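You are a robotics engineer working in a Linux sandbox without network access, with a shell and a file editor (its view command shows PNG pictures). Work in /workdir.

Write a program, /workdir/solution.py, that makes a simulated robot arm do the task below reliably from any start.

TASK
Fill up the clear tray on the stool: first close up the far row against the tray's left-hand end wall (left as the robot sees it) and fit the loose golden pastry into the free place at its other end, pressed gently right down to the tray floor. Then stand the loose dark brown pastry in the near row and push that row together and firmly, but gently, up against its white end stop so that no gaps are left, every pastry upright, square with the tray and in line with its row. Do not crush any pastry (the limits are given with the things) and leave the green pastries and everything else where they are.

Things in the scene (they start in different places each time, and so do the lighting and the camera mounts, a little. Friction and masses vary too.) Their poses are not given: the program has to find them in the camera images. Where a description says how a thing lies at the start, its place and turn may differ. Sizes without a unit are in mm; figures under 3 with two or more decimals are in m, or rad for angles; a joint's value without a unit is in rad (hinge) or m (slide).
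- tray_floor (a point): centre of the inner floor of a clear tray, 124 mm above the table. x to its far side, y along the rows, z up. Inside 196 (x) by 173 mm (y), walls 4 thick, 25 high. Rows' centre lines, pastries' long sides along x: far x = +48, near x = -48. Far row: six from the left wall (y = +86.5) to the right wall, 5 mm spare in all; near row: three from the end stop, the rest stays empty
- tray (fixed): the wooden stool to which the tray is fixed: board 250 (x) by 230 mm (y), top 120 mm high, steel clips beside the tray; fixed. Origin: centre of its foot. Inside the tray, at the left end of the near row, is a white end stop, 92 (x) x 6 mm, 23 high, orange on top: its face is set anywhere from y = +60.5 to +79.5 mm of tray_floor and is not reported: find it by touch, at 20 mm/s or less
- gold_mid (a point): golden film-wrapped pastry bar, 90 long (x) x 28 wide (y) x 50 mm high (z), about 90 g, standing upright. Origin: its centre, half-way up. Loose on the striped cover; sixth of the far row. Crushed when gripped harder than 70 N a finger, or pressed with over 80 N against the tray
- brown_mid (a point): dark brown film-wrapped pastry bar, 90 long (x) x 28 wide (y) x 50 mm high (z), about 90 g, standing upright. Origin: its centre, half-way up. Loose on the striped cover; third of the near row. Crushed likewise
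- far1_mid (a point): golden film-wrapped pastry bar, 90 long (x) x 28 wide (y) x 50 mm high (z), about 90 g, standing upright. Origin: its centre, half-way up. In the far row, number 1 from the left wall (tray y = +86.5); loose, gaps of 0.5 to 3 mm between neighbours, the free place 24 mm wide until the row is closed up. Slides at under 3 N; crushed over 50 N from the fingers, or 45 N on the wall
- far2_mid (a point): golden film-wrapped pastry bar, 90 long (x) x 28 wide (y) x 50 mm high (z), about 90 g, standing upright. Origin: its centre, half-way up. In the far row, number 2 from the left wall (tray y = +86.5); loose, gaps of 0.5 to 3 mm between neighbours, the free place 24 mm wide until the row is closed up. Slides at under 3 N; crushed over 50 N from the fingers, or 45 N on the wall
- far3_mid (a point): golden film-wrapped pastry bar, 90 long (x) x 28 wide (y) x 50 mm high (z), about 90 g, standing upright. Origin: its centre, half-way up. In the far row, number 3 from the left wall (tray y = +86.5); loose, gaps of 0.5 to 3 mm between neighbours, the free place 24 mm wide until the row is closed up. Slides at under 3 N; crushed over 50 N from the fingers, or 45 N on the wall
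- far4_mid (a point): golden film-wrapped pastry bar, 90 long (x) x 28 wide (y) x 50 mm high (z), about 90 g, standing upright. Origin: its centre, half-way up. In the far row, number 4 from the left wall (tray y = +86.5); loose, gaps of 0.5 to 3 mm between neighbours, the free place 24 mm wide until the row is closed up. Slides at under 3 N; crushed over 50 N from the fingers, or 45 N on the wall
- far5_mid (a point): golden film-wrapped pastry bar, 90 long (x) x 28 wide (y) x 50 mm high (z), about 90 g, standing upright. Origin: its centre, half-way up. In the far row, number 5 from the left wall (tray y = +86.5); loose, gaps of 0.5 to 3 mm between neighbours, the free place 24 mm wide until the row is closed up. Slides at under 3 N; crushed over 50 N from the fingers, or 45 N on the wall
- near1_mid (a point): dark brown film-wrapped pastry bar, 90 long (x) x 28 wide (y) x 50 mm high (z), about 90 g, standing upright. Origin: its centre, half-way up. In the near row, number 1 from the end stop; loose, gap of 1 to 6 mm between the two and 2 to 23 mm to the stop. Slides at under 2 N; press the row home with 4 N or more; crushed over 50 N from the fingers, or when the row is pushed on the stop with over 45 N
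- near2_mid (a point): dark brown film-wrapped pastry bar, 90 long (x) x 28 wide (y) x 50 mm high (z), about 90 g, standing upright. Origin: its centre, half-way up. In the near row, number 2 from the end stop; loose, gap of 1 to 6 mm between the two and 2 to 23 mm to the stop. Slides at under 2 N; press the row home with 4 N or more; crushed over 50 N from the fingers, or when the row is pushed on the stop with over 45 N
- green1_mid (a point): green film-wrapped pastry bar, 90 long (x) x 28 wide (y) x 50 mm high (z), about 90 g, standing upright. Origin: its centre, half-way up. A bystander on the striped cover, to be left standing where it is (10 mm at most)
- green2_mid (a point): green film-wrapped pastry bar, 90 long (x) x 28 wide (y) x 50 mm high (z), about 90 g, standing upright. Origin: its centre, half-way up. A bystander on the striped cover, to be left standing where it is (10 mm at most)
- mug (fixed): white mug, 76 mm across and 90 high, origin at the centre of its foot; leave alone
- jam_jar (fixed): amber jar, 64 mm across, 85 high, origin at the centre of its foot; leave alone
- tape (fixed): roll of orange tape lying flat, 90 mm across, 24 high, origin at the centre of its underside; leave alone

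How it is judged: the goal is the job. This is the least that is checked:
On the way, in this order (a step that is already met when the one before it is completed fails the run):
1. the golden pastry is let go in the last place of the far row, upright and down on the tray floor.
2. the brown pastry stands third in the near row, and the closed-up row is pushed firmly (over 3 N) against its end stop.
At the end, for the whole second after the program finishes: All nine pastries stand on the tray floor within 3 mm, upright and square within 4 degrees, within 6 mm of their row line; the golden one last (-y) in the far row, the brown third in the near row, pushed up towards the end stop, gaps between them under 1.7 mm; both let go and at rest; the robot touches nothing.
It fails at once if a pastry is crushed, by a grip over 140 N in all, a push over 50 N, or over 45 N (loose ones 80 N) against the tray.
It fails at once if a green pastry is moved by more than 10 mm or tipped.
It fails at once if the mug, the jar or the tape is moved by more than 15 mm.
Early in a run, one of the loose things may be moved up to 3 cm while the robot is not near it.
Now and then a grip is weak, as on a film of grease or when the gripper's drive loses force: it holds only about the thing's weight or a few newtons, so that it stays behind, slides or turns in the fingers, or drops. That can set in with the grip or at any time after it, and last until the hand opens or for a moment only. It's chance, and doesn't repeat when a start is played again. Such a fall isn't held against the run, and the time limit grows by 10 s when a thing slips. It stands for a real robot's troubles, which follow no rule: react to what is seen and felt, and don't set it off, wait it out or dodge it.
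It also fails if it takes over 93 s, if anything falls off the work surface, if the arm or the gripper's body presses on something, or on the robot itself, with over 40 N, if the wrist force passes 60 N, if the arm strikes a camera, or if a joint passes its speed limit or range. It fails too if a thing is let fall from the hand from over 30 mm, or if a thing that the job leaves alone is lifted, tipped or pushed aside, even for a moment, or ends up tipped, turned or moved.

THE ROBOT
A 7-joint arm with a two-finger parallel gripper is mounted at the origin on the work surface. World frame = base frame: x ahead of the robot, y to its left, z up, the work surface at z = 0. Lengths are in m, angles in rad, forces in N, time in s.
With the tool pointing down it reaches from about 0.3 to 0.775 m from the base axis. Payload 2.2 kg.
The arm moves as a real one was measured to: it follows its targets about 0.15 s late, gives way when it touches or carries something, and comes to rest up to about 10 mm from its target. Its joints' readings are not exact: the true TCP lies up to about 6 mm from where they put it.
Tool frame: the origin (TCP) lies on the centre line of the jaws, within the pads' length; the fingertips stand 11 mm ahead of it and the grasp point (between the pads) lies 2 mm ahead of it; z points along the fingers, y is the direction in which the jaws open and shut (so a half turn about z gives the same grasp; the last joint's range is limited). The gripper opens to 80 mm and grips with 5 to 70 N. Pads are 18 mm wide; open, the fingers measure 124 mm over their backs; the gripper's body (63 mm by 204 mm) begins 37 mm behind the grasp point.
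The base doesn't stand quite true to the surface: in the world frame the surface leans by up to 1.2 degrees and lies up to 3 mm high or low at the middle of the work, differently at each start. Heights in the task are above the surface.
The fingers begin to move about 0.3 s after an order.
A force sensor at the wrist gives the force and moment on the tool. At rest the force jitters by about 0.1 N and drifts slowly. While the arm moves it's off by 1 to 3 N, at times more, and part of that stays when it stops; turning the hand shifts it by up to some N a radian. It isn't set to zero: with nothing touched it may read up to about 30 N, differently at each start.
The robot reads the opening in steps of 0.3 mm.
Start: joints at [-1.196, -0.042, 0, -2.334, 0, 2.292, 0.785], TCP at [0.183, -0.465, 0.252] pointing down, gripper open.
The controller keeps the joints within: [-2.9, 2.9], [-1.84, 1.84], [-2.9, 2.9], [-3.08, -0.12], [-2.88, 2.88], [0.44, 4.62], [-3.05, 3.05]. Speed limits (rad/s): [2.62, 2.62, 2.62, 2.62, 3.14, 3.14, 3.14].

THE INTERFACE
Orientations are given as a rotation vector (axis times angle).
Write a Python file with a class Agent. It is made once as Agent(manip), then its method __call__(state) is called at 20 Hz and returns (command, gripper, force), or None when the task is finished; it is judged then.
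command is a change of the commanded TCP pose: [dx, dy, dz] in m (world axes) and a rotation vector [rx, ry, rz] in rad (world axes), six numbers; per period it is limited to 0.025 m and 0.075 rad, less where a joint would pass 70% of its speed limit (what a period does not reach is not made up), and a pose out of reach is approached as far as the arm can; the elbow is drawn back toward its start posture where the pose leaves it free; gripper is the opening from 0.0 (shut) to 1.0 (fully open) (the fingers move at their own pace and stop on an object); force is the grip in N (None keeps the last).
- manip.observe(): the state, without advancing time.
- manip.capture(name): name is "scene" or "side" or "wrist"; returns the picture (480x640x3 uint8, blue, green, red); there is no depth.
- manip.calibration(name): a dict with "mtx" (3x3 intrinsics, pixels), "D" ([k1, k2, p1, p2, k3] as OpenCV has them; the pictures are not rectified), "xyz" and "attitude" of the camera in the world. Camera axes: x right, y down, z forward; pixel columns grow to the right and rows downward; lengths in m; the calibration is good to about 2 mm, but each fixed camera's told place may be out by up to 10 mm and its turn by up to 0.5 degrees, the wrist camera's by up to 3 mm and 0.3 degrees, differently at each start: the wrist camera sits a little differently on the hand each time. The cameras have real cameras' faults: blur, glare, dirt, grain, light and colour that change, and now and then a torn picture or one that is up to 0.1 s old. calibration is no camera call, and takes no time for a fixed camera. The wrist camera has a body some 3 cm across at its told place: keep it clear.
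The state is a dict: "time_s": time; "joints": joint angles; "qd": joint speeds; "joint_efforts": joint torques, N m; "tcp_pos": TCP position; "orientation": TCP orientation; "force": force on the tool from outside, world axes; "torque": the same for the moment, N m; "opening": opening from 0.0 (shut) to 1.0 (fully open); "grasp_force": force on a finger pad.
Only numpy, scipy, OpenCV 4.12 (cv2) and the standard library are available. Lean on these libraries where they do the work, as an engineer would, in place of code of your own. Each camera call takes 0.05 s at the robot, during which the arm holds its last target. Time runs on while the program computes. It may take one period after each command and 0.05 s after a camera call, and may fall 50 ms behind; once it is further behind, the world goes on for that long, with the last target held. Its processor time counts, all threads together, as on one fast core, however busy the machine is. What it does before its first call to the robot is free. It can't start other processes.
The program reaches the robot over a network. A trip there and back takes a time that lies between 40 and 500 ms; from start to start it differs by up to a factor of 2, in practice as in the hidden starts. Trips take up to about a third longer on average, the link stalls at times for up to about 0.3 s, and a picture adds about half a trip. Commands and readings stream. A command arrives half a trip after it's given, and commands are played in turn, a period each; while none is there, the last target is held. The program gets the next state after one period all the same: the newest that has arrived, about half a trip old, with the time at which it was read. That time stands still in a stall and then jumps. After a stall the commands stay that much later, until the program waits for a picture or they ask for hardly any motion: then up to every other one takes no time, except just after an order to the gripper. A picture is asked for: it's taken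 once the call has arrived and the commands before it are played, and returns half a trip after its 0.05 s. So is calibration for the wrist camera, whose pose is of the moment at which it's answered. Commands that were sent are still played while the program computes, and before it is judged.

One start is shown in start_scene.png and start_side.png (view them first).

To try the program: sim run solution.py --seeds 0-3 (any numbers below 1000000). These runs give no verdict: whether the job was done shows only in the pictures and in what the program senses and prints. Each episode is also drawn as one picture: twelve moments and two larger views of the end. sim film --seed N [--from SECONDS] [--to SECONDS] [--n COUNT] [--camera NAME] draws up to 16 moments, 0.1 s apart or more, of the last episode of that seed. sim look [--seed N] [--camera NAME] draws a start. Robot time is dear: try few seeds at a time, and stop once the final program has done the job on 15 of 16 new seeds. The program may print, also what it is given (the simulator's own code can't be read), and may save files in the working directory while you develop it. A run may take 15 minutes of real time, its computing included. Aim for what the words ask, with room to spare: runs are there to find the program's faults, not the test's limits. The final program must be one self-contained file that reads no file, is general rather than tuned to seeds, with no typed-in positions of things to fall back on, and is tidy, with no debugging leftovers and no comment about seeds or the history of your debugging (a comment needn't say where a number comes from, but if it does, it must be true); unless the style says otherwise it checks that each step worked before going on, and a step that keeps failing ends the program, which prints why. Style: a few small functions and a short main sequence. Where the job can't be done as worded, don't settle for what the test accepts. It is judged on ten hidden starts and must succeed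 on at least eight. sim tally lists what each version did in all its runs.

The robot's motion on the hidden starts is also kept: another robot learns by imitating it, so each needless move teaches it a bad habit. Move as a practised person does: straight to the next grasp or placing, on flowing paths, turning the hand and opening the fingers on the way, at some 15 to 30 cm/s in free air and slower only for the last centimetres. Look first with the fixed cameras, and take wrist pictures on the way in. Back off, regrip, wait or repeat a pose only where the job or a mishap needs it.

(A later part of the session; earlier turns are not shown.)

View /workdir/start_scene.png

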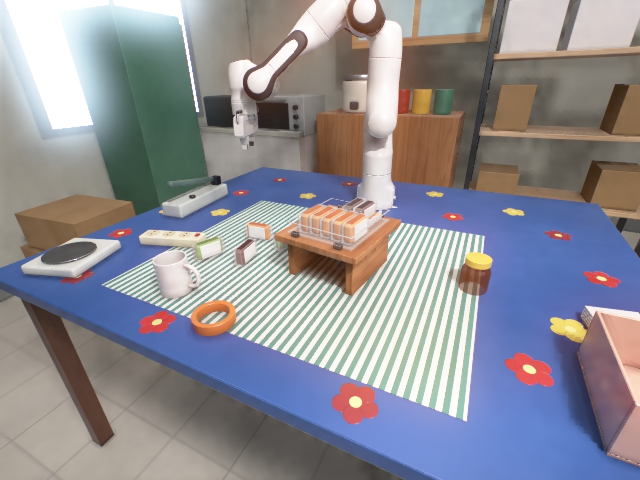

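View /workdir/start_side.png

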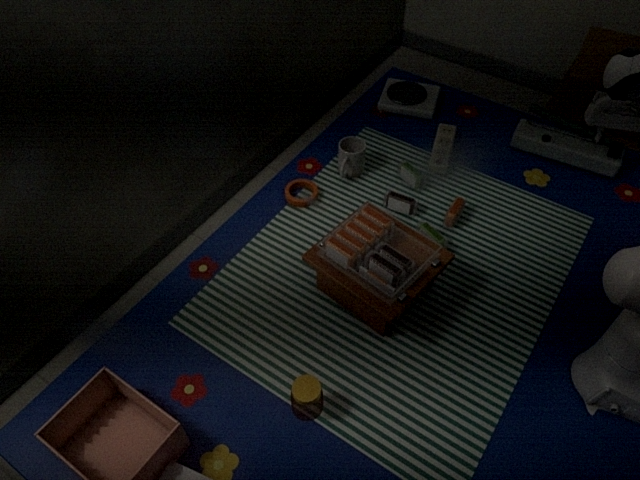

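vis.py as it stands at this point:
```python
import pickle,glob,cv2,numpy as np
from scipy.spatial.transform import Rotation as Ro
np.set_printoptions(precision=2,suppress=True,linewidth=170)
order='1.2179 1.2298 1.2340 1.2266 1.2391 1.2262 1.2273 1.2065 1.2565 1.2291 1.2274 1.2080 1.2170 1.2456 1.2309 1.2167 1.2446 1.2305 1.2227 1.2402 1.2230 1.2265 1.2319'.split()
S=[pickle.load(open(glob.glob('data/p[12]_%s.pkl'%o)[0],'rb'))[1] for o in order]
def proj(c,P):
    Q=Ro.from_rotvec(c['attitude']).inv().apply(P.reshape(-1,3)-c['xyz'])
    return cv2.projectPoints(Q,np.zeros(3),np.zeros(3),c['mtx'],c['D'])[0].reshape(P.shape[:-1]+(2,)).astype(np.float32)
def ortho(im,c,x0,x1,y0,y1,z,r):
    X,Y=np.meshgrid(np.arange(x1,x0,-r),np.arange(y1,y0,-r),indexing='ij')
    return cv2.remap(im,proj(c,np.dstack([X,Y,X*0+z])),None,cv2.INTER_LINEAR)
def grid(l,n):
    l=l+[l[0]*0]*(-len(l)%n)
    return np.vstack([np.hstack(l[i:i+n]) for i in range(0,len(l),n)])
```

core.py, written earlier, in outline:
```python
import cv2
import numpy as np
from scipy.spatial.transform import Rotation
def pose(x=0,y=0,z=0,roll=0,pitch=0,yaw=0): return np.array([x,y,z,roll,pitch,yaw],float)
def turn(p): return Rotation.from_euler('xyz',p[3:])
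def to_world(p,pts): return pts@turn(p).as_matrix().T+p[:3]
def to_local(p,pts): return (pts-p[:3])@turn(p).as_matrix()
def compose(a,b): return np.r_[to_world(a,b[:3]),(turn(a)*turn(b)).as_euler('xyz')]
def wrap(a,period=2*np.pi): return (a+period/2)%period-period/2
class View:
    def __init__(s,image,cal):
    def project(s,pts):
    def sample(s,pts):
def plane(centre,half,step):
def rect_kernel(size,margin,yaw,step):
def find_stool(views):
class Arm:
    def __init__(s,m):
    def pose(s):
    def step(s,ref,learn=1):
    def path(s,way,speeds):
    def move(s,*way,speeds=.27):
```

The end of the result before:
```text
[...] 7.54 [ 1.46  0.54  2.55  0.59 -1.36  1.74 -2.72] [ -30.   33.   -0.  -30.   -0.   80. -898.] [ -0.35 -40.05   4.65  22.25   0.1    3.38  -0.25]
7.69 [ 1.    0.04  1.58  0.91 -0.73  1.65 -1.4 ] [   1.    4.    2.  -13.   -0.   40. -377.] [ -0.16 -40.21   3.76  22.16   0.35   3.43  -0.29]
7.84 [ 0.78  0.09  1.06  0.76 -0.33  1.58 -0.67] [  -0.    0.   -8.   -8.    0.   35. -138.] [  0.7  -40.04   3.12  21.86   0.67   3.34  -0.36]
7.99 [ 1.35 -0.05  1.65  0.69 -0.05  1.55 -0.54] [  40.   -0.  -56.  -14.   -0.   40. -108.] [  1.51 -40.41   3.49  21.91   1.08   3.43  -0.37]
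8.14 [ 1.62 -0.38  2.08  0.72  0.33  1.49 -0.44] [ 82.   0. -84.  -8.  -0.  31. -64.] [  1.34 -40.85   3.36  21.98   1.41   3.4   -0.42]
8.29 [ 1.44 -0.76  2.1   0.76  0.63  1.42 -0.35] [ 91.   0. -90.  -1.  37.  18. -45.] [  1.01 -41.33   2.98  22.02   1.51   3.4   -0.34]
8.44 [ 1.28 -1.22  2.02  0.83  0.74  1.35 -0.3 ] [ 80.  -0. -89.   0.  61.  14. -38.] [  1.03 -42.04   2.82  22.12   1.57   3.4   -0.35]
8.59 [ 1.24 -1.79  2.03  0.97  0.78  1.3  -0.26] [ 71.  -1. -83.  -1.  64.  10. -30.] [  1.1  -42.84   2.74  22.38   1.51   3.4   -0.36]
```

```bash
cd /workdir; cat > a8.py <<'E'
from vis import *; from core import *
P=[pickle.load(open('data/p3_%s.pkl'%order[k],'rb')) for k in (15,12,7,11,4,19,21,8)]
def fit_edges(view,img,edges,guess,reach,sigma,prior=None,dbg=False):
    from scipy.optimize import least_squares
    # edges: rows a(3), b(3), width
    a,b,w=edges[:,:3],edges[:,3:6],edges[:,6]
    n=np.cross(b-a,[0,0,1]); n/=np.linalg.norm(n,axis=1,keepdims=True)
    step=.25e-3; s=np.arange(-reach-.003,reach+.003,step)
    pts=(a[:,None]+(b-a)[:,None]*np.linspace(0,1,12)[:,None])[:,:,None]+n[:,None,None]*s[:,None]
    uv=view.project(to_world(guess,pts)).astype(np.float32)
    prof=cv2.remap(img,uv.reshape(-1,len(s),2),None,cv2.INTER_LINEAR,borderMode=cv2.BORDER_REPLICATE).reshape(uv.shape[:3]).mean(1)
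    from scipy.ndimage import gaussian_filter1d
    g=gaussian_filter1d(prof,max(2,reach/step/12),order=1)
    r=np.where(w[:,None]>0,np.minimum(np.roll(g,8,1),-np.roll(g,-8,1)),g)[:,12:-12]; off=s[12:-12][r.argmax(1)]
    mid=(a+b)/2; found=view.project(to_world(guess,mid+n*off[:,None]))
    ok=(found>3).all(1)&(found<[636,370]).all(1)
    def res(p):
        A,B=view.project(to_world(p,a)),view.project(to_world(p,b)); d=B-A; e=found-A
        return np.r_[ok*(d[:,0]*e[:,1]-d[:,1]*e[:,0])/np.linalg.norm(d,axis=1),(p-prior)/sigma]
    o=least_squares(res,guess,loss='cauchy',f_scale=max(.7,reach*200),x_scale=sigma)
    return o.x,o.fun[:-6],off*ok,r.max(1)
def outline(hx,hy,z,w,n):
    c=np.array([[hx,-hy,z],[hx,hy,z],[-hx,hy,z],[-hx,-hy,z],[hx,-hy,z]]); t=np.linspace(.04,.96,n+1)[:,None]
    return np.vstack([np.c_[(p+(q-p)*t)[:-1],(p+(q-p)*t)[1:],np.full(n,w)] for p,q in zip(c,c[1:])])
if __name__=='__main__':
  out=[]
  for log,sh in P:
    tray,_=find_stool([View(x[1],x[2]) for x in sh[:2]]); t0=tray.copy()
    for j in (4,5):
      v=View(sh[j][1],sh[j][2]); L=np.log(cv2.GaussianBlur(v.image.astype(np.float32),(0,0),.7)+8)
      sig=np.array([.03,.03,.01,.006,.006,.1])
      B=outline(.125,.115,-.004,0,8); R=outline(.1,.0885,.025,.004,8)
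      tray=fit_edges(v,L[...,0]-L[...,1],B,tray,.025,sig,t0)[0]
      tray=fit_edges(v,L[...,0]-L[...,1],B,tray,.006,sig,t0)[0]; tb=tray.copy()
      tray=fit_edges(v,L[...,0],R,tray,.005,sig,t0)[0]
      tray,res,off,q=fit_edges(v,L[...,0],R,tray,.002,sig,t0)
      print(j,tray[:3]*1e3,np.degrees(tray[3:]),'board-rim',(tb-tray)[:3]*1e3,np.degrees(tb-tray)[3:])
      if j==4:
        print('  rim',(off*1e3).round(1)); print('  brd',(fit_edges(v,L[...,0]-L[...,1],B,tray,.004,sig,t0)[2]*1e3).round(1))
        o=v.sample(to_world(tray,plane([0,0,.05],(.11,.1),.0004)))[::-1,::-1]; out.append(np.clip(o*110/o.mean(),0,255).astype(np.uint8))
  cv2.imwrite('pics/a.png',grid(out,4))
E
python3 a8.py
```

View /workdir/pics/a.png

```text
4 [593.56 129.22 127.29] [ 0.06 -0.01 -7.87] board-rim [ 1.16  0.83 -5.59] [-0.1  -0.02 -0.09]
  rim [ 0.  -1.   0.3 -1.   0.3  0.   0.3 -0.   0.   0.   0.   0.   0.  -0.   0.   0.   0.   0.   0.   0.   0.   0.   0.   0.   0.   0.   0.   0.   0.   0.   0.   0. ]
  brd [-1.7 -1.7 -2.  -2.  -2.  -2.2 -2.  -0.  -0.   0.   0.  -0.  -0.  -0.  -0.   0.  -0.  -3.7 -3.7 -3.5 -3.5 -3.5 -3.7 -3.7 -1.5 -1.7 -1.5 -1.  -1.2 -1.2 -0.7 -0.7]
5 [589.13 130.59 100.16] [-0.   -0.01 -7.98] board-rim [ 2.52 -1.57  3.18] [-0.05 -0.08  0.04]
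4 [605.62 105.25 129.57] [-1.51 -0.01 -5.19] board-rim [ 1.37  0.2  -5.74] [ 0.03 -0.01 -0.11]
  rim [ 0.5 -0.2  0.   0.   0.   0.3 -2.  -0.  -0.  -0.  -0.  -0.   0.  -0.  -0.  -0.   0.   0.   0.   0.   0.   0.   0.3  0.3  0.   0.3  0.   0.   0.   0.   0.  -0.2]
  brd [-1.2 -1.2 -1.2 -1.2 -1.5 -1.5 -1.5 -0.   0.   0.  -0.  -0.  -0.  -0.   0.   0.  -0.  -4.  -4.  -4.  -4.  -4.  -4.  -4.  -1.5 -1.  -0.5 -0.7 -0.7 -0.7 -0.2  0. ]
5 [600.23 104.44  98.25] [ 0.    0.05 -5.49] board-rim [ 4.59 -2.47  7.46] [-0.03 -0.12  0.11]
4 [591.28 117.58 129.83] [ 0.02  0.   -4.01] board-rim [ 1.    0.79 -6.45] [-0.14 -0.01 -0.16]
  rim [ 0.5 -0.2 -0.2  0.5  0.   0.   0.   0.  -0.   0.  -0.   0.   0.   0.  -0.  -0.   0.   0.   0.3  0.   0.   0.   0.   0.   0.   0.   0.   0.   0.   0.   0.   0. ]
  brd [-2.  -2.7 -2.2 -2.2 -2.5 -2.5 -2.5 -0.   0.   0.   0.   0.  -0.  -0.   0.  -0.  -0.  -4.  -4.  -4.  -4.  -3.7 -4.  -4.  -1.7 -1.7 -1.  -0.7 -0.2 -1.  -1.  -1. ]
5 [587.67 118.8  124.08] [ 0.   -0.01 -4.05] board-rim [0.82 0.67 0.16] [-0.03 -0.06  0.02]
4 [611.85  60.86 123.72] [-1.17  0.   -8.16] board-rim [ 1.11  0.4  -5.57] [-0.32 -0.    0.01]
  rim [ 0.3 -0.5  0.   0.   0.3  0.  -0.2  0.  -0.  -0.   0.   0.   0.  -0.   0.  -0.  -0.   0.   0.   0.   0.   0.   0.   0.3  0.   0.   0.   0.   0.   0.   0.   0. ]
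  brd [-0.7 -1.2 -1.5 -1.5 -1.7 -1.7 -1.7 -0.   0.   0.   0.   0.  -0.  -0.  -0.   0.  -0.  -3.7 -4.  -4.  -4.  -4.  -3.7 -3.7 -1.  -0.7 -0.5 -0.7 -0.5 -0.5 -0.7 -0.7]
5 [605.91  56.94 103.24] [-0.   -0.   -8.36] board-rim [ 2.79 -3.63 -1.22] [-0.02 -0.09  0.22]
4 [590.46  66.64 128.43] [-1.22  0.   -6.96] board-rim [ 0.95  0.84 -6.03] [-0.2  -0.01 -0.08]
  rim [ 0.3  0.   0.   0.3 -0.2 -0.5  0.   0.   0.   0.   0.  -0.  -0.   0.  -0.   0.   0.   0.   0.   0.   0.   0.   0.   0.3  0.   0.   0.   0.   0.   0.   0.  -0.2]
  brd [-2.2 -2.2 -2.5 -2.2 -2.  -3.2 -3.5 -0.   0.   0.   0.  -0.  -0.  -0.   0.   0.  -0.  -3.7 -3.7 -3.7 -3.7 -3.5 -3.2 -3.2 -1.5 -1.5 -1.2 -1.  -1.2 -1.2 -1.  -1. ]
5 [588.76  68.48 124.14] [-0. -0. -7.] board-rim [-0.29  0.2   0.32] [-0.   -0.   -0.22]
4 [497.11 181.03 125.33] [-0.09  0.01 -7.44] board-rim [ 1.26  0.26 -5.44] [-0.04 -0.02 -0.17]
  rim [ 0.3 -0.2  0.3  0.   0.  -0.2 -0.2  0.   0.  -0.  -0.  -0.   0.   0.  -0.  -0.  -0.  -0.   0.3  0.   0.   0.   0.3  0.   0.   0.   0.   0.   0.3  0.   0.   0. ]
  brd [-1.2 -1.5 -1.2 -1.2 -1.5 -1.5 -1.5 -0.   0.   0.   0.   0.  -0.  -0.  -0.   0.  -0.  -4.  -4.  -4.  -4.  -4.  -4.  -4.  -1.  -1.  -0.7 -0.7 -0.5  0.   0.  -0.5]
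5 [493.26 182.14 124.12] [ 0.01 -0.01 -7.73] board-rim [ 0.85  0.97 -0.04] [-0.03 -0.07 -0.02]
4 [485.98 251.69 114.82] [-1.92  0.03 -6.59] board-rim [-0.29 -0.94 -3.82] [ 1.76 -0.03 -0.41]
  rim [ 0.3  1.8  1.  -2.  -2.  -1.   0.  -0.   0.   0.   0.  -0.  -0.  -0.   0.  -0.  -0.   0.  -0.2 -0.2  0.   0.   0.   0.   0.   0.   0.   0.   0.   0.  -0.2  0. ]
  brd [ 0.8 -3.7 -3.2 -1.5 -3.   1.3  2.5 -0.  -0.  -0.  -0.   0.  -0.  -0.  -0.   0.  -0.  -2.  -2.2 -1.7 -1.5 -1.7 -2.  -1.7  0.5  0.5  1.   0.5  1.   1.   1.   1.3]
5 [472.16 253.27 124.04] [-0.    0.   -6.83] board-rim [ -3.44  -5.35 -24.5 ] [-0.01 -0.04  0.01]
4 [559.39 326.45 129.03] [-1.12 -0.01  6.93] board-rim [ 0.2   0.65 -4.77] [1.02 0.01 0.01]
  rim [ 0.3  0.   0.   0.   0.   0.   0.  -0.  -0.   0.   0.   0.   0.   0.  -0.  -0.  -0.   0.   0.   0.   0.   0.   0.   0.3  0.   0.   0.   0.   0.   0.   0.  -0.2]
  brd [-2.7 -2.7 -2.7 -2.7 -1.7 -1.7 -1.2 -0.   0.   0.   0.  -0.  -0.  -0.   0.  -0.  -0.  -0.  -1.7 -3.5 -3.5 -3.5 -3.2 -3.  -0.5 -0.5 -1.  -0.7 -0.5 -0.7 -1.  -0.7]
5 [558.1  329.06 124.  ] [ 0.   -0.01  6.81] board-rim [-0.25 -0.06  0.12] [0.   0.01 0.01]
```

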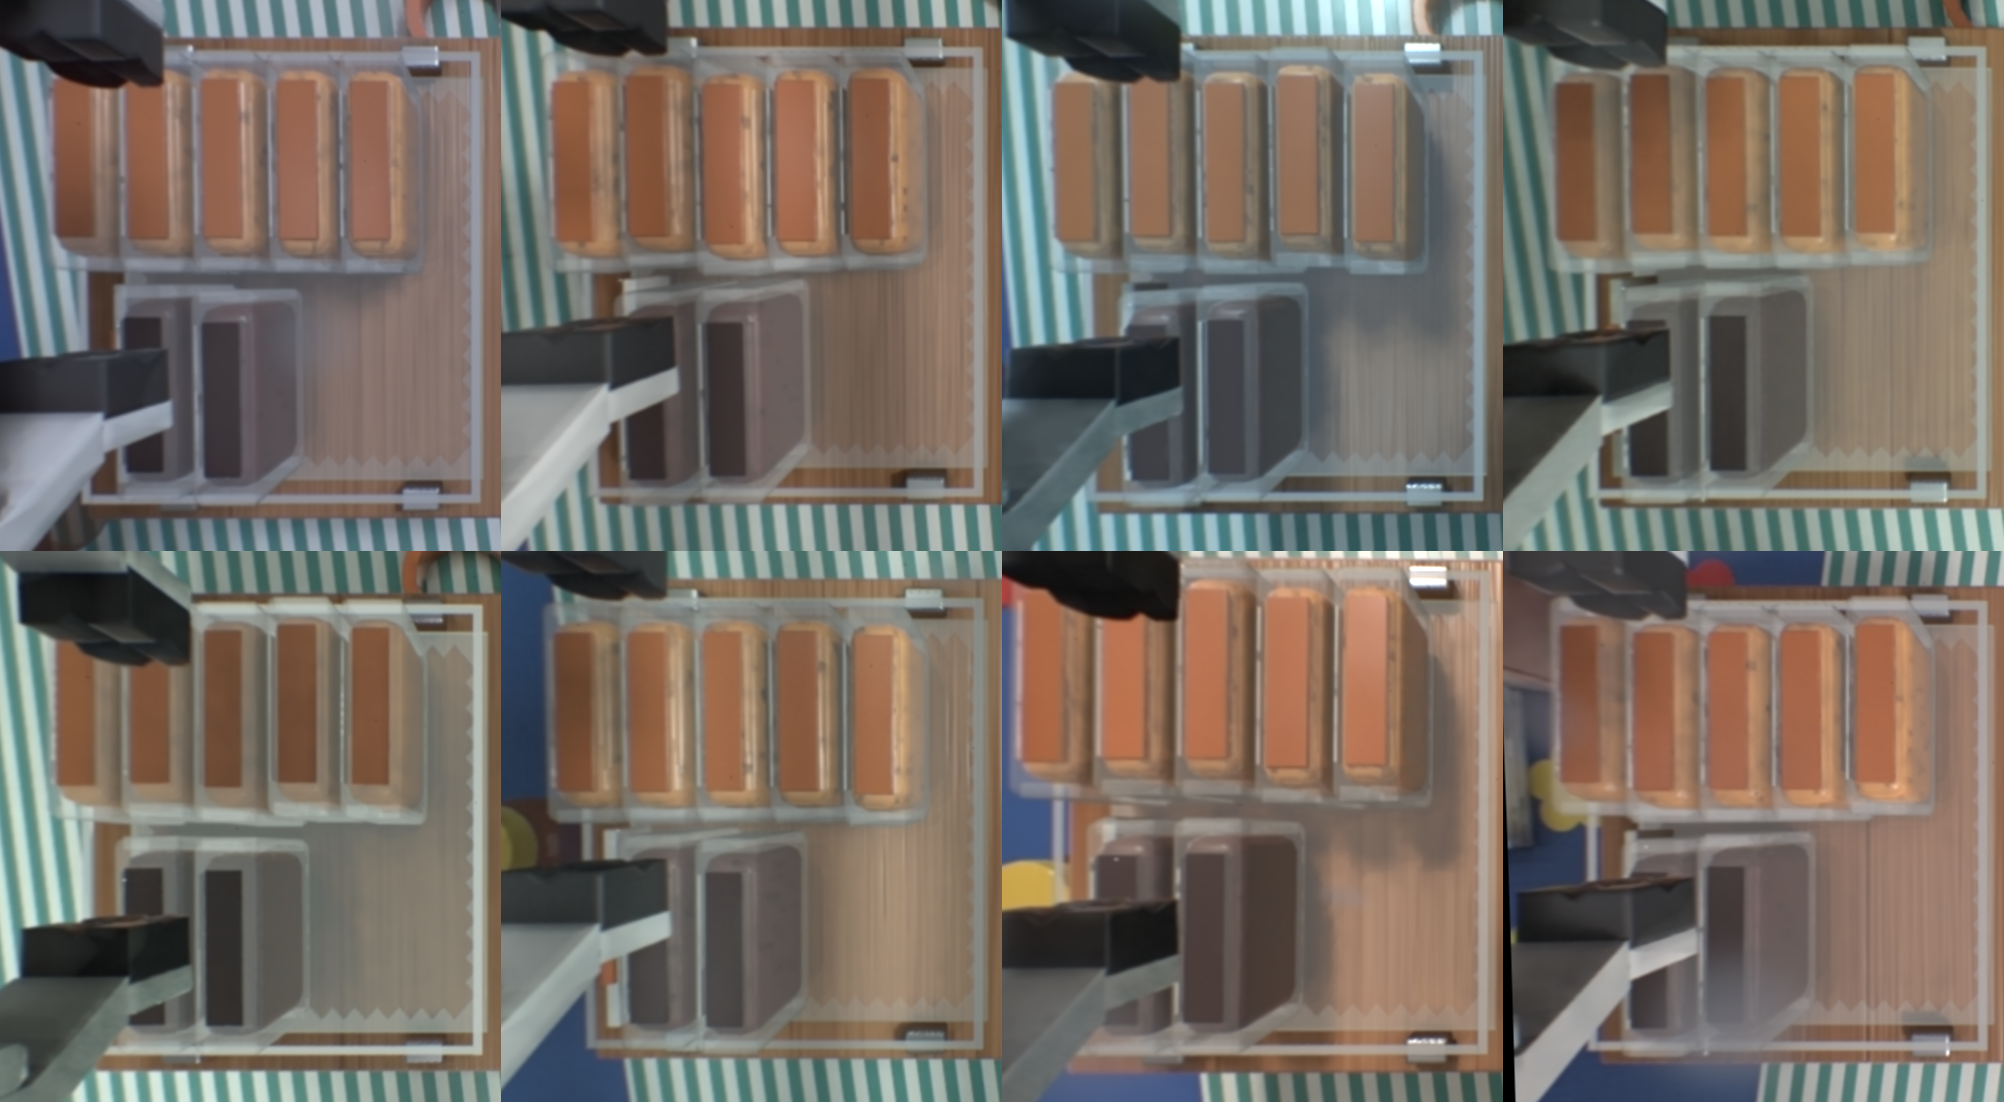

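```bash
cd /workdir; cat > a9.py <<'E'
from vis import *; from core import *
def G(im):
    L=np.log(cv2.GaussianBlur(im.astype(np.float32),(0,0),.8)+10)
    g=np.sqrt((cv2.Sobel(L,-1,1,0)**2+cv2.Sobel(L,-1,0,1)**2).sum(-1)); return np.sqrt(g)
gs=[G(s[3][1]) for s in S]; out=[]; sh=[]
for x0,x1 in ((25,140),(415,540)):
    T=gs[11][365:450,x0:x1]
    for it in range(3):
        d=[]
        for g in gs:
            r=cv2.matchTemplate(g[340:475,x0-25:x1+25],T,cv2.TM_CCOEFF_NORMED); r=cv2.resize(r,None,fx=5,fy=5,interpolation=cv2.INTER_CUBIC); d.append((np.array(cv2.minMaxLoc(r)[3])-2)/5-25)
        d=np.array(d); d-=d.mean(0)
        w=lambda im,e:cv2.warpAffine(im,np.array([[1,0,-e[0]],[0,1,-e[1]]]),(640,480))
        T=np.median([w(g,e) for g,e in zip(gs,d)],0)[365:450,x0:x1].astype(np.float32)
    sh.append(d); M=np.mean([w(s[3][1],e) for s,e in zip(S,d)],0)
    o=cv2.resize(np.clip(M*1.7,0,255).astype(np.uint8),None,fx=7,fy=7,interpolation=cv2.INTER_CUBIC)
    st=S[0][3][3]; v=View(M,S[0][3][2]); R=Ro.from_rotvec(st['orientation'])
    for sg in (1,-1):
      for a,b in (((8.75,40,11),(8.75,55,11)),((8.75,55,11),(8.75,55,-7)),((8.75,40,11),(8.75,40,-7)),((8.75,40,11),(-8.75,40,11)),((-8.75,40,11),(-8.75,40,-7)),((8.75,40,-7),(8.75,55,-7))):
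        uv=v.project(R.apply(np.array([a,b])*[1,sg,1]*1e-3)+st['tcp_pos']); uv=((uv+.5)*7).astype(int); cv2.line(o,tuple(uv[0]),tuple(uv[1]),(0,0,255),1)
    out.append(o[360*7:,(x0-10)*7:(x0+120)*7])
print(np.hstack(sh))
cv2.imwrite('pics/a.png',np.hstack(out))
E
python3 a9.py
```

View /workdir/pics/a.png

```text
[[  4.41   7.57   5.37   4.63]
 [ -6.59   2.37  -8.23   2.43]
 [  5.21   2.37   0.17   4.63]
 [  0.41  -1.83   2.37  -0.77]
 [  4.61  -7.23  -2.23 -10.37]
 [  4.81 -12.23   2.37 -12.77]
 [  0.41   3.77   6.37   1.83]
 [ -2.59  -0.23  -3.03  -1.57]
 [ -3.19  -1.43  -4.43   1.83]
 [  4.21   0.57   6.17  -0.37]
 [ -2.39   0.57  -9.63   0.23]
 [  7.61   3.37   0.77   3.83]
 [ -3.39  -3.43   2.37  -2.37]
 [  4.61  -0.23   7.57   1.43]
 [  3.41   5.17   3.37   3.03]
 [-12.79  -2.03  -8.83  -0.77]
 [ -2.39   4.37  -0.83   6.83]
 [ -6.39  -3.43   0.57  -3.77]
 [ -0.99   9.77   3.37   8.43]
 [ -3.19  -2.23  -6.63   0.63]
 [ -0.39  -0.83   2.37  -1.17]
 [ -0.59  -4.43   1.17  -4.57]
 [  5.21  -0.23  -0.43  -1.37]]
```

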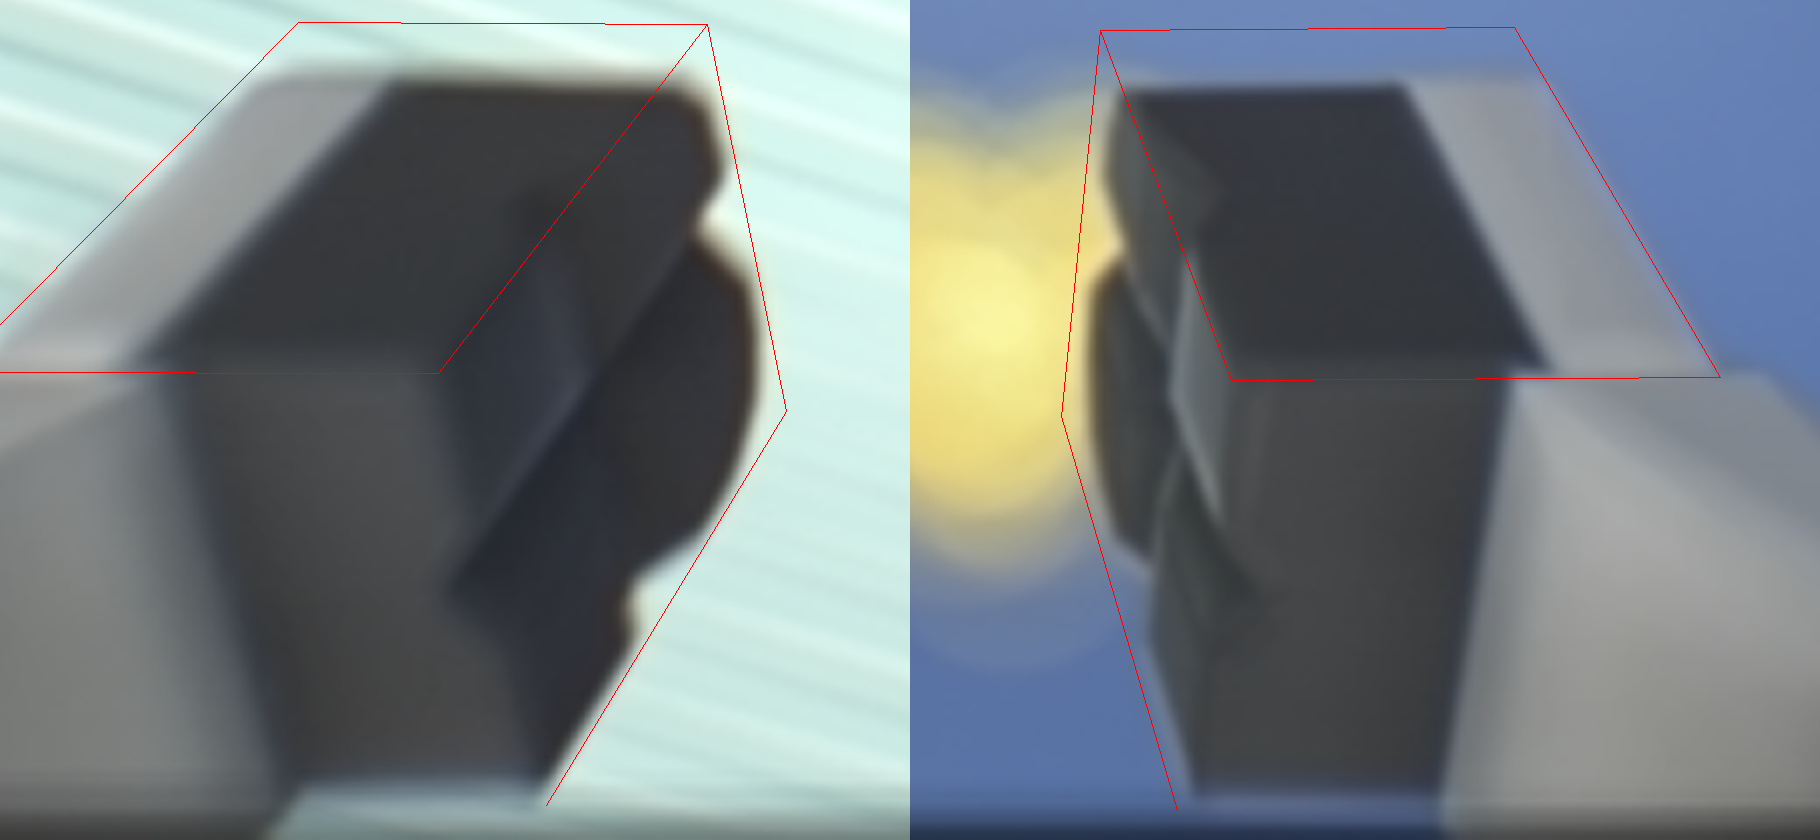

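```bash
cd /workdir; cat > a10.py <<'E'
from vis import *; from core import *
from scipy.ndimage import gaussian_filter1d
from scipy.optimize import least_squares
Lp=[(400,80),(690,82),(722,165),(700,225),(752,300),(757,380),(715,520),(635,585),(630,650),(540,780),(290,785),(175,370),(150,355),(390,85)]
Rp=[(1405,85),(1125,92),(1105,180),(1122,250),(1090,295),(1088,400),(1112,535),(1152,575),(1150,650),(1195,795),(1440,795),(1512,375),(1552,368)]
PADS=[np.round(np.array(Lp)/7-.5+[15,360]).astype(int),np.round((np.array(Rp)-[910,0])/7-.5+[405,360]).astype(int)]
def pad_shifts(image):
    L=np.log(cv2.GaussianBlur(image.astype(np.float32),(0,0),.8)+10)
    g=(cv2.Sobel(L,-1,1,0)**2+cv2.Sobel(L,-1,0,1)**2).sum(-1)**.25
    g=cv2.copyMakeBorder(g,0,30,0,0,cv2.BORDER_CONSTANT,value=float(np.median(g[-40:])))
    out=[];q=[]
    for P in PADS:
        T=cv2.GaussianBlur(cv2.polylines(np.zeros_like(g),[P],True,1.),(0,0),1.2)
        (x0,y0),(x1,y1)=P.min(0)-5,P.max(0)+5
        r=cv2.matchTemplate(g[y0-22:y1+22,x0-22:x1+22],T[y0:y1,x0:x1],cv2.TM_CCOEFF_NORMED)
        r=cv2.resize(r,None,fx=5,fy=5,interpolation=cv2.INTER_CUBIC); _,m,_,loc=cv2.minMaxLoc(r); out.append((np.array(loc)-2)/5-22); q.append(m)
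    return np.array(out),q
def hand(st): return np.r_[st['tcp_pos'],(Rotation.from_rotvec(st['orientation'])*FLIP).as_euler('xyz')]
def mount(sh):
    _,im,c,st=sh; h=hand(st); v=View(im,c); pts=to_world(h,np.array([[.004,.045,0],[.004,-.045,0]]))
    d,q=pad_shifts(im); uv=v.project(pts)+d
    o=least_squares(lambda e:(v.project(pts-turn(h).apply(e))-uv).ravel(),np.zeros(3))
    return to_local(h,c['xyz'])+o.x,turn(h).inv()*Rotation.from_rotvec(c['attitude']),o.x,o.fun,q,d
def wview(sh,M):
    _,im,c,st=sh; h=hand(st); return View(im,dict(c,xyz=to_world(h,M[0]),attitude=(turn(h)*M[1]).as_rotvec()))
def measure(view,img,edges,guess,reach):
    a,b,w=edges[:,:3],edges[:,3:6],edges[:,6]
    n=np.cross(b-a,[0,0,1]); n/=np.linalg.norm(n,axis=1,keepdims=True)
    step=.2e-3; s=np.arange(-reach-.003,reach+.003,step)
    pts=(a[:,None]+(b-a)[:,None]*np.linspace(0,1,12)[:,None])[:,:,None]+n[:,None,None]*s[:,None]
    uv=view.project(to_world(guess,pts)).astype(np.float32)
    prof=cv2.remap(img,uv.reshape(-1,len(s),2),None,cv2.INTER_LINEAR,borderMode=cv2.BORDER_REPLICATE).reshape(uv.shape[:3]).mean(1)
    g=gaussian_filter1d(prof,max(2,reach/step/12),order=1)
    r=np.where(w[:,None]>0,np.minimum(np.roll(g,10,1),-np.roll(g,-10,1)),g)[:,15:-15]; off=s[15:-15][r.argmax(1)]
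    found=view.project(to_world(guess,(a+b)/2+n*off[:,None]))
    return found,(found>3).all(1)&(found<[636,365]).all(1),prof
def resid(view,edges,p,found):
    A,B=view.project(to_world(p,edges[:,:3])),view.project(to_world(p,edges[:,3:6])); d=B-A; e=found-A
    return (d[:,0]*e[:,1]-d[:,1]*e[:,0])/np.linalg.norm(d,axis=1)
def solve(f,x,prior,sigma,scales):
    for c in scales:
        r=f(x); J=np.array([f(x+d)-r for d in np.diag(sigma*.01)]).T*100; w=1/(1+(r/c)**2)**2/c**2
        x=x-sigma*np.linalg.solve(J.T*w@J+np.eye(len(x)),J.T*w@r+(x-prior)/sigma)
    return x
from a8 import outline,P
if __name__=='__main__':
  print([p.tolist() for p in PADS])
  for s in S: M=mount(s[3]); print(M[2]*1e3,M[3],np.array(M[4]),M[5].ravel())
  for log,sh in P:
    M=mount(sh[2]); t0,_=find_stool([View(x[1],x[2]) for x in sh[:2]]); tray=t0; data=[];ts=[]
    sig=np.array([.03,.03,.01,.012,.012,.1]); B=outline(.125,.115,-.004,0,10)
    for j in (4,5):
      v=wview(sh[j],M); L=np.log(cv2.GaussianBlur(v.image.astype(np.float32),(0,0),.7)+8)
      for reach,sc in ((.025,(30,15,8,4,2)),(.004,(3,2,1,1))):
        f,ok,_=measure(v,L[...,0]-L[...,1],B,tray,reach); tray=solve(lambda p:ok*resid(v,B,p,f),tray,t0,sig,sc)
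      R=outline(.101,.0895,.027,.004,10); f2,ok2,prof=measure(v,L[...,0],R,tray,.004)
      data.append((v,f,ok,f2,ok2)); ts.append(tray); print(j,tray[:3]*1e3,np.degrees(tray[3:]))
    def F(x):
      r=[]
      for k,(v,f,ok,f2,ok2) in enumerate(data):
        p=x[6*k:6*k+6]; r+=[ok*resid(v,outline(x[15],x[16],-.004,0,10),p,f),ok2*resid(v,outline(*x[12:15],1,10),p,f2)]
      return np.concatenate(r+[(x[:3]-x[6:9])*300])
    x=np.r_[ts[0],ts[1],.101,.0895,.027,.125,.115]; x=solve(F,x,np.r_[t0,t0,x[12:]],np.r_[sig,sig,.005,.005,.01,.0001,.0001],(4,2,1,1,.7,.7))
    print('   joint',x[12:]*1e3,x[:3]*1e3,np.degrees(x[3:6]),(x[6:9]-x[:3])*1e3,np.degrees(x[9:12]))
E
python3 a10.py
```

```text
[[[72, 371], [113, 371], [118, 383], [114, 392], [122, 402], [123, 414], [117, 434], [105, 443], [104, 452], [92, 471], [56, 472], [40, 412], [36, 410], [70, 372]], [[475, 372], [435, 373], [432, 385], [435, 395], [430, 402], [430, 417], [433, 436], [439, 442], [439, 452], [445, 473], [480, 473], [490, 413], [496, 412]]]
[ 1.11  1.32 -0.4 ] [ 0.   -0.57  0.    0.57] [0.59 0.68] [5.6 5.6 5.6 4.4]
[ 0.75 -1.78 -0.14] [ 0.   -0.64  0.    0.64] [0.67 0.81] [-7.2  3.6 -7.8  2.4]
[1.63 0.41 0.64] [-0.    0.31 -0.   -0.31] [0.66 0.71] [4.6 3.4 0.2 4. ]
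[-0.71  0.39 -0.62] [-0.    0.01 -0.   -0.01] [0.56 0.71] [-0.4 -0.6  2.8 -0.6]
[-0.72  0.23  2.74] [-0.    0.02 -0.   -0.02] [0.7  0.55] [  6.6 -10.4  -2.  -10.4]
[-2.31  0.82  1.78] [-0.    0.43 -0.   -0.43] [0.6  0.65] [  5.6 -13.6   2.4 -12.8]
[-0.54  0.93 -1.66] [ 0.   -0.68  0.    0.68] [0.58 0.57] [-0.4  3.8  6.4  2.4]
[-0.24 -0.62  0.02] [ 0.   -0.52  0.    0.51] [0.56 0.75] [-2.8 -0.4 -2.6 -1.4]
[ 0.21 -0.94 -0.26] [-0.    0.68 -0.   -0.68] [0.67 0.65] [-4.4  0.8 -3.8  2.2]
[-0.4   1.39 -0.33] [-0.    0.03 -0.   -0.03] [0.61 0.65] [ 4.8 -0.4  6.6 -0.4]
[ 1.3  -1.69  1.55] [ 0.   -0.54  0.    0.54] [0.73 0.64] [-2.4  0.4 -9.6 -0.6]
[2.05 0.82 1.42] [-0.    0.42 -0.   -0.42] [0.74 0.65] [8.4 2.4 0.8 3.2]
[-1.45  0.05 -1.33] [ 0.  -0.5  0.   0.5] [0.55 0.62] [-4.2 -0.6  2.6 -1.6]
[-0.35  1.55 -0.91] [-0.    0.14 -0.   -0.14] [0.7  0.65] [4.2 1.4 8.  1.6]
[ 0.8   0.85 -0.29] [ 0.   -0.18  0.    0.18] [0.65 0.74] [3.6 3.8 3.6 3.4]
[-0.82 -2.39 -1.11] [-0.    0.04 -0.   -0.04] [0.56 0.72] [-13.6   0.4  -8.6   0.6]
[ 0.9  -0.36 -1.12] [-0.    0.09 -0.   -0.09] [0.57 0.59] [-3.4  6.4 -0.6  6.6]
[-2.05 -0.3  -1.06] [-0.    0.59 -0.   -0.59] [0.63 0.71] [-5.6 -4.6  1.  -3.4]
[ 0.96  0.45 -1.52] [-0.    0.31 -0.   -0.31] [0.51 0.55] [-0.8  7.6  3.4  8.2]
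[ 0.45 -1.36  0.49] [-0.    0.47 -0.   -0.47] [0.59 0.71] [-4.2 -0.4 -6.6  0.6]
[-0.58  0.3  -0.67] [ 0.   -0.39  0.    0.39] [0.72 0.77] [-0.8  0.4  2.4 -0.4]
[-1.27  0.15 -0.14] [ 0.  -0.2  0.   0.2] [0.76 0.72] [-0.8 -3.8  1.4 -4.2]
[0.83 0.38 1.35] [ 0.   -0.49  0.    0.49] [0.7 0.7] [ 5.4 -0.6 -0.4 -1.6]
4 [592.11 130.81 120.59] [-0.01 -0.08 -7.91]
5 [588.46 132.37 124.46] [-0.06 -0.11 -7.91]
   joint [100.49  89.41  29.69 125.   115.  ] [591.03 130.92 120.53] [ 0.1  -0.96 -7.91] [-2.54  1.47  3.12] [-0.26 -0.34 -7.92]
4 [607.   106.64 122.72] [-0.76 -0.01 -5.52]
5 [602.94 107.45 124.32] [-0.04 -0.2  -5.31]
   joint [100.51  88.53  29.92 125.   115.  ] [605.27 106.78 122.75] [-0.92 -1.26 -5.36] [-2.46  2.41  6.54] [-0.46 -0.33 -5.35]
4 [591.49 118.48 123.31] [-0.23 -0.04 -4.19]
5 [588.26 119.11 124.31] [-0.1  -0.22 -4.03]
   joint [ 99.99  89.18  31.23 125.   115.  ] [590.24 118.33 123.5 ] [-0.06 -0.96 -4.03] [-2.03  1.06  0.76] [-0.47 -0.47 -4.06]
4 [613.24  58.91 119.66] [-0.77  0.   -8.27]
5 [610.63  59.54 124.26] [-0.05 -0.23 -8.12]
   joint [100.78  88.81  28.98 125.   115.  ] [611.9   59.11 119.78] [-0.94 -1.08 -8.25] [-1.25  1.6   7.62] [-0.47 -0.3  -8.21]
4 [591.19  67.85 125.5 ] [-0.75 -0.   -7.21]
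5 [588.37  68.46 124.51] [-0.03 -0.04 -7.18]
   joint [101.37  89.06  28.07 125.   115.  ] [590.41  67.95 125.48] [-0.85 -0.64 -7.13] [-3.44  2.4   6.15] [-0.31 -0.44 -7.  ]
4 [496.7  180.47 120.51] [-0.1  -0.05 -7.69]
5 [494.39 181.73 124.17] [-0.06 -0.22 -7.71]
   joint [ 99.73  89.06  31.24 125.   115.  ] [495.49 180.65 120.67] [-0.12 -1.04 -7.65] [-1.04  0.81  1.14] [-0.26 -0.34 -7.67]
4 [485.94 251.63 111.66] [-0.34 -0.   -6.93]
5 [466.61 253.18 124.02] [-0.01 -0.03 -6.86]
   joint [ 99.53  87.08  29.48 125.   115.  ] [485.84 251.67 111.24] [-0.8  -0.01 -6.9 ] [-19.15   1.16  10.94] [ 0.03 -0.01 -6.88]
4 [559.21 326.8  123.53] [-0.21 -0.    6.88]
5 [558.17 328.02 124.17] [0.02 0.03 6.84]
   joint [100.71  88.67  28.65 125.   115.  ] [558.7  326.72 123.46] [-0.52 -0.41  6.86] [-0.8   1.74  2.09] [-0.27 -0.09  6.83]
```

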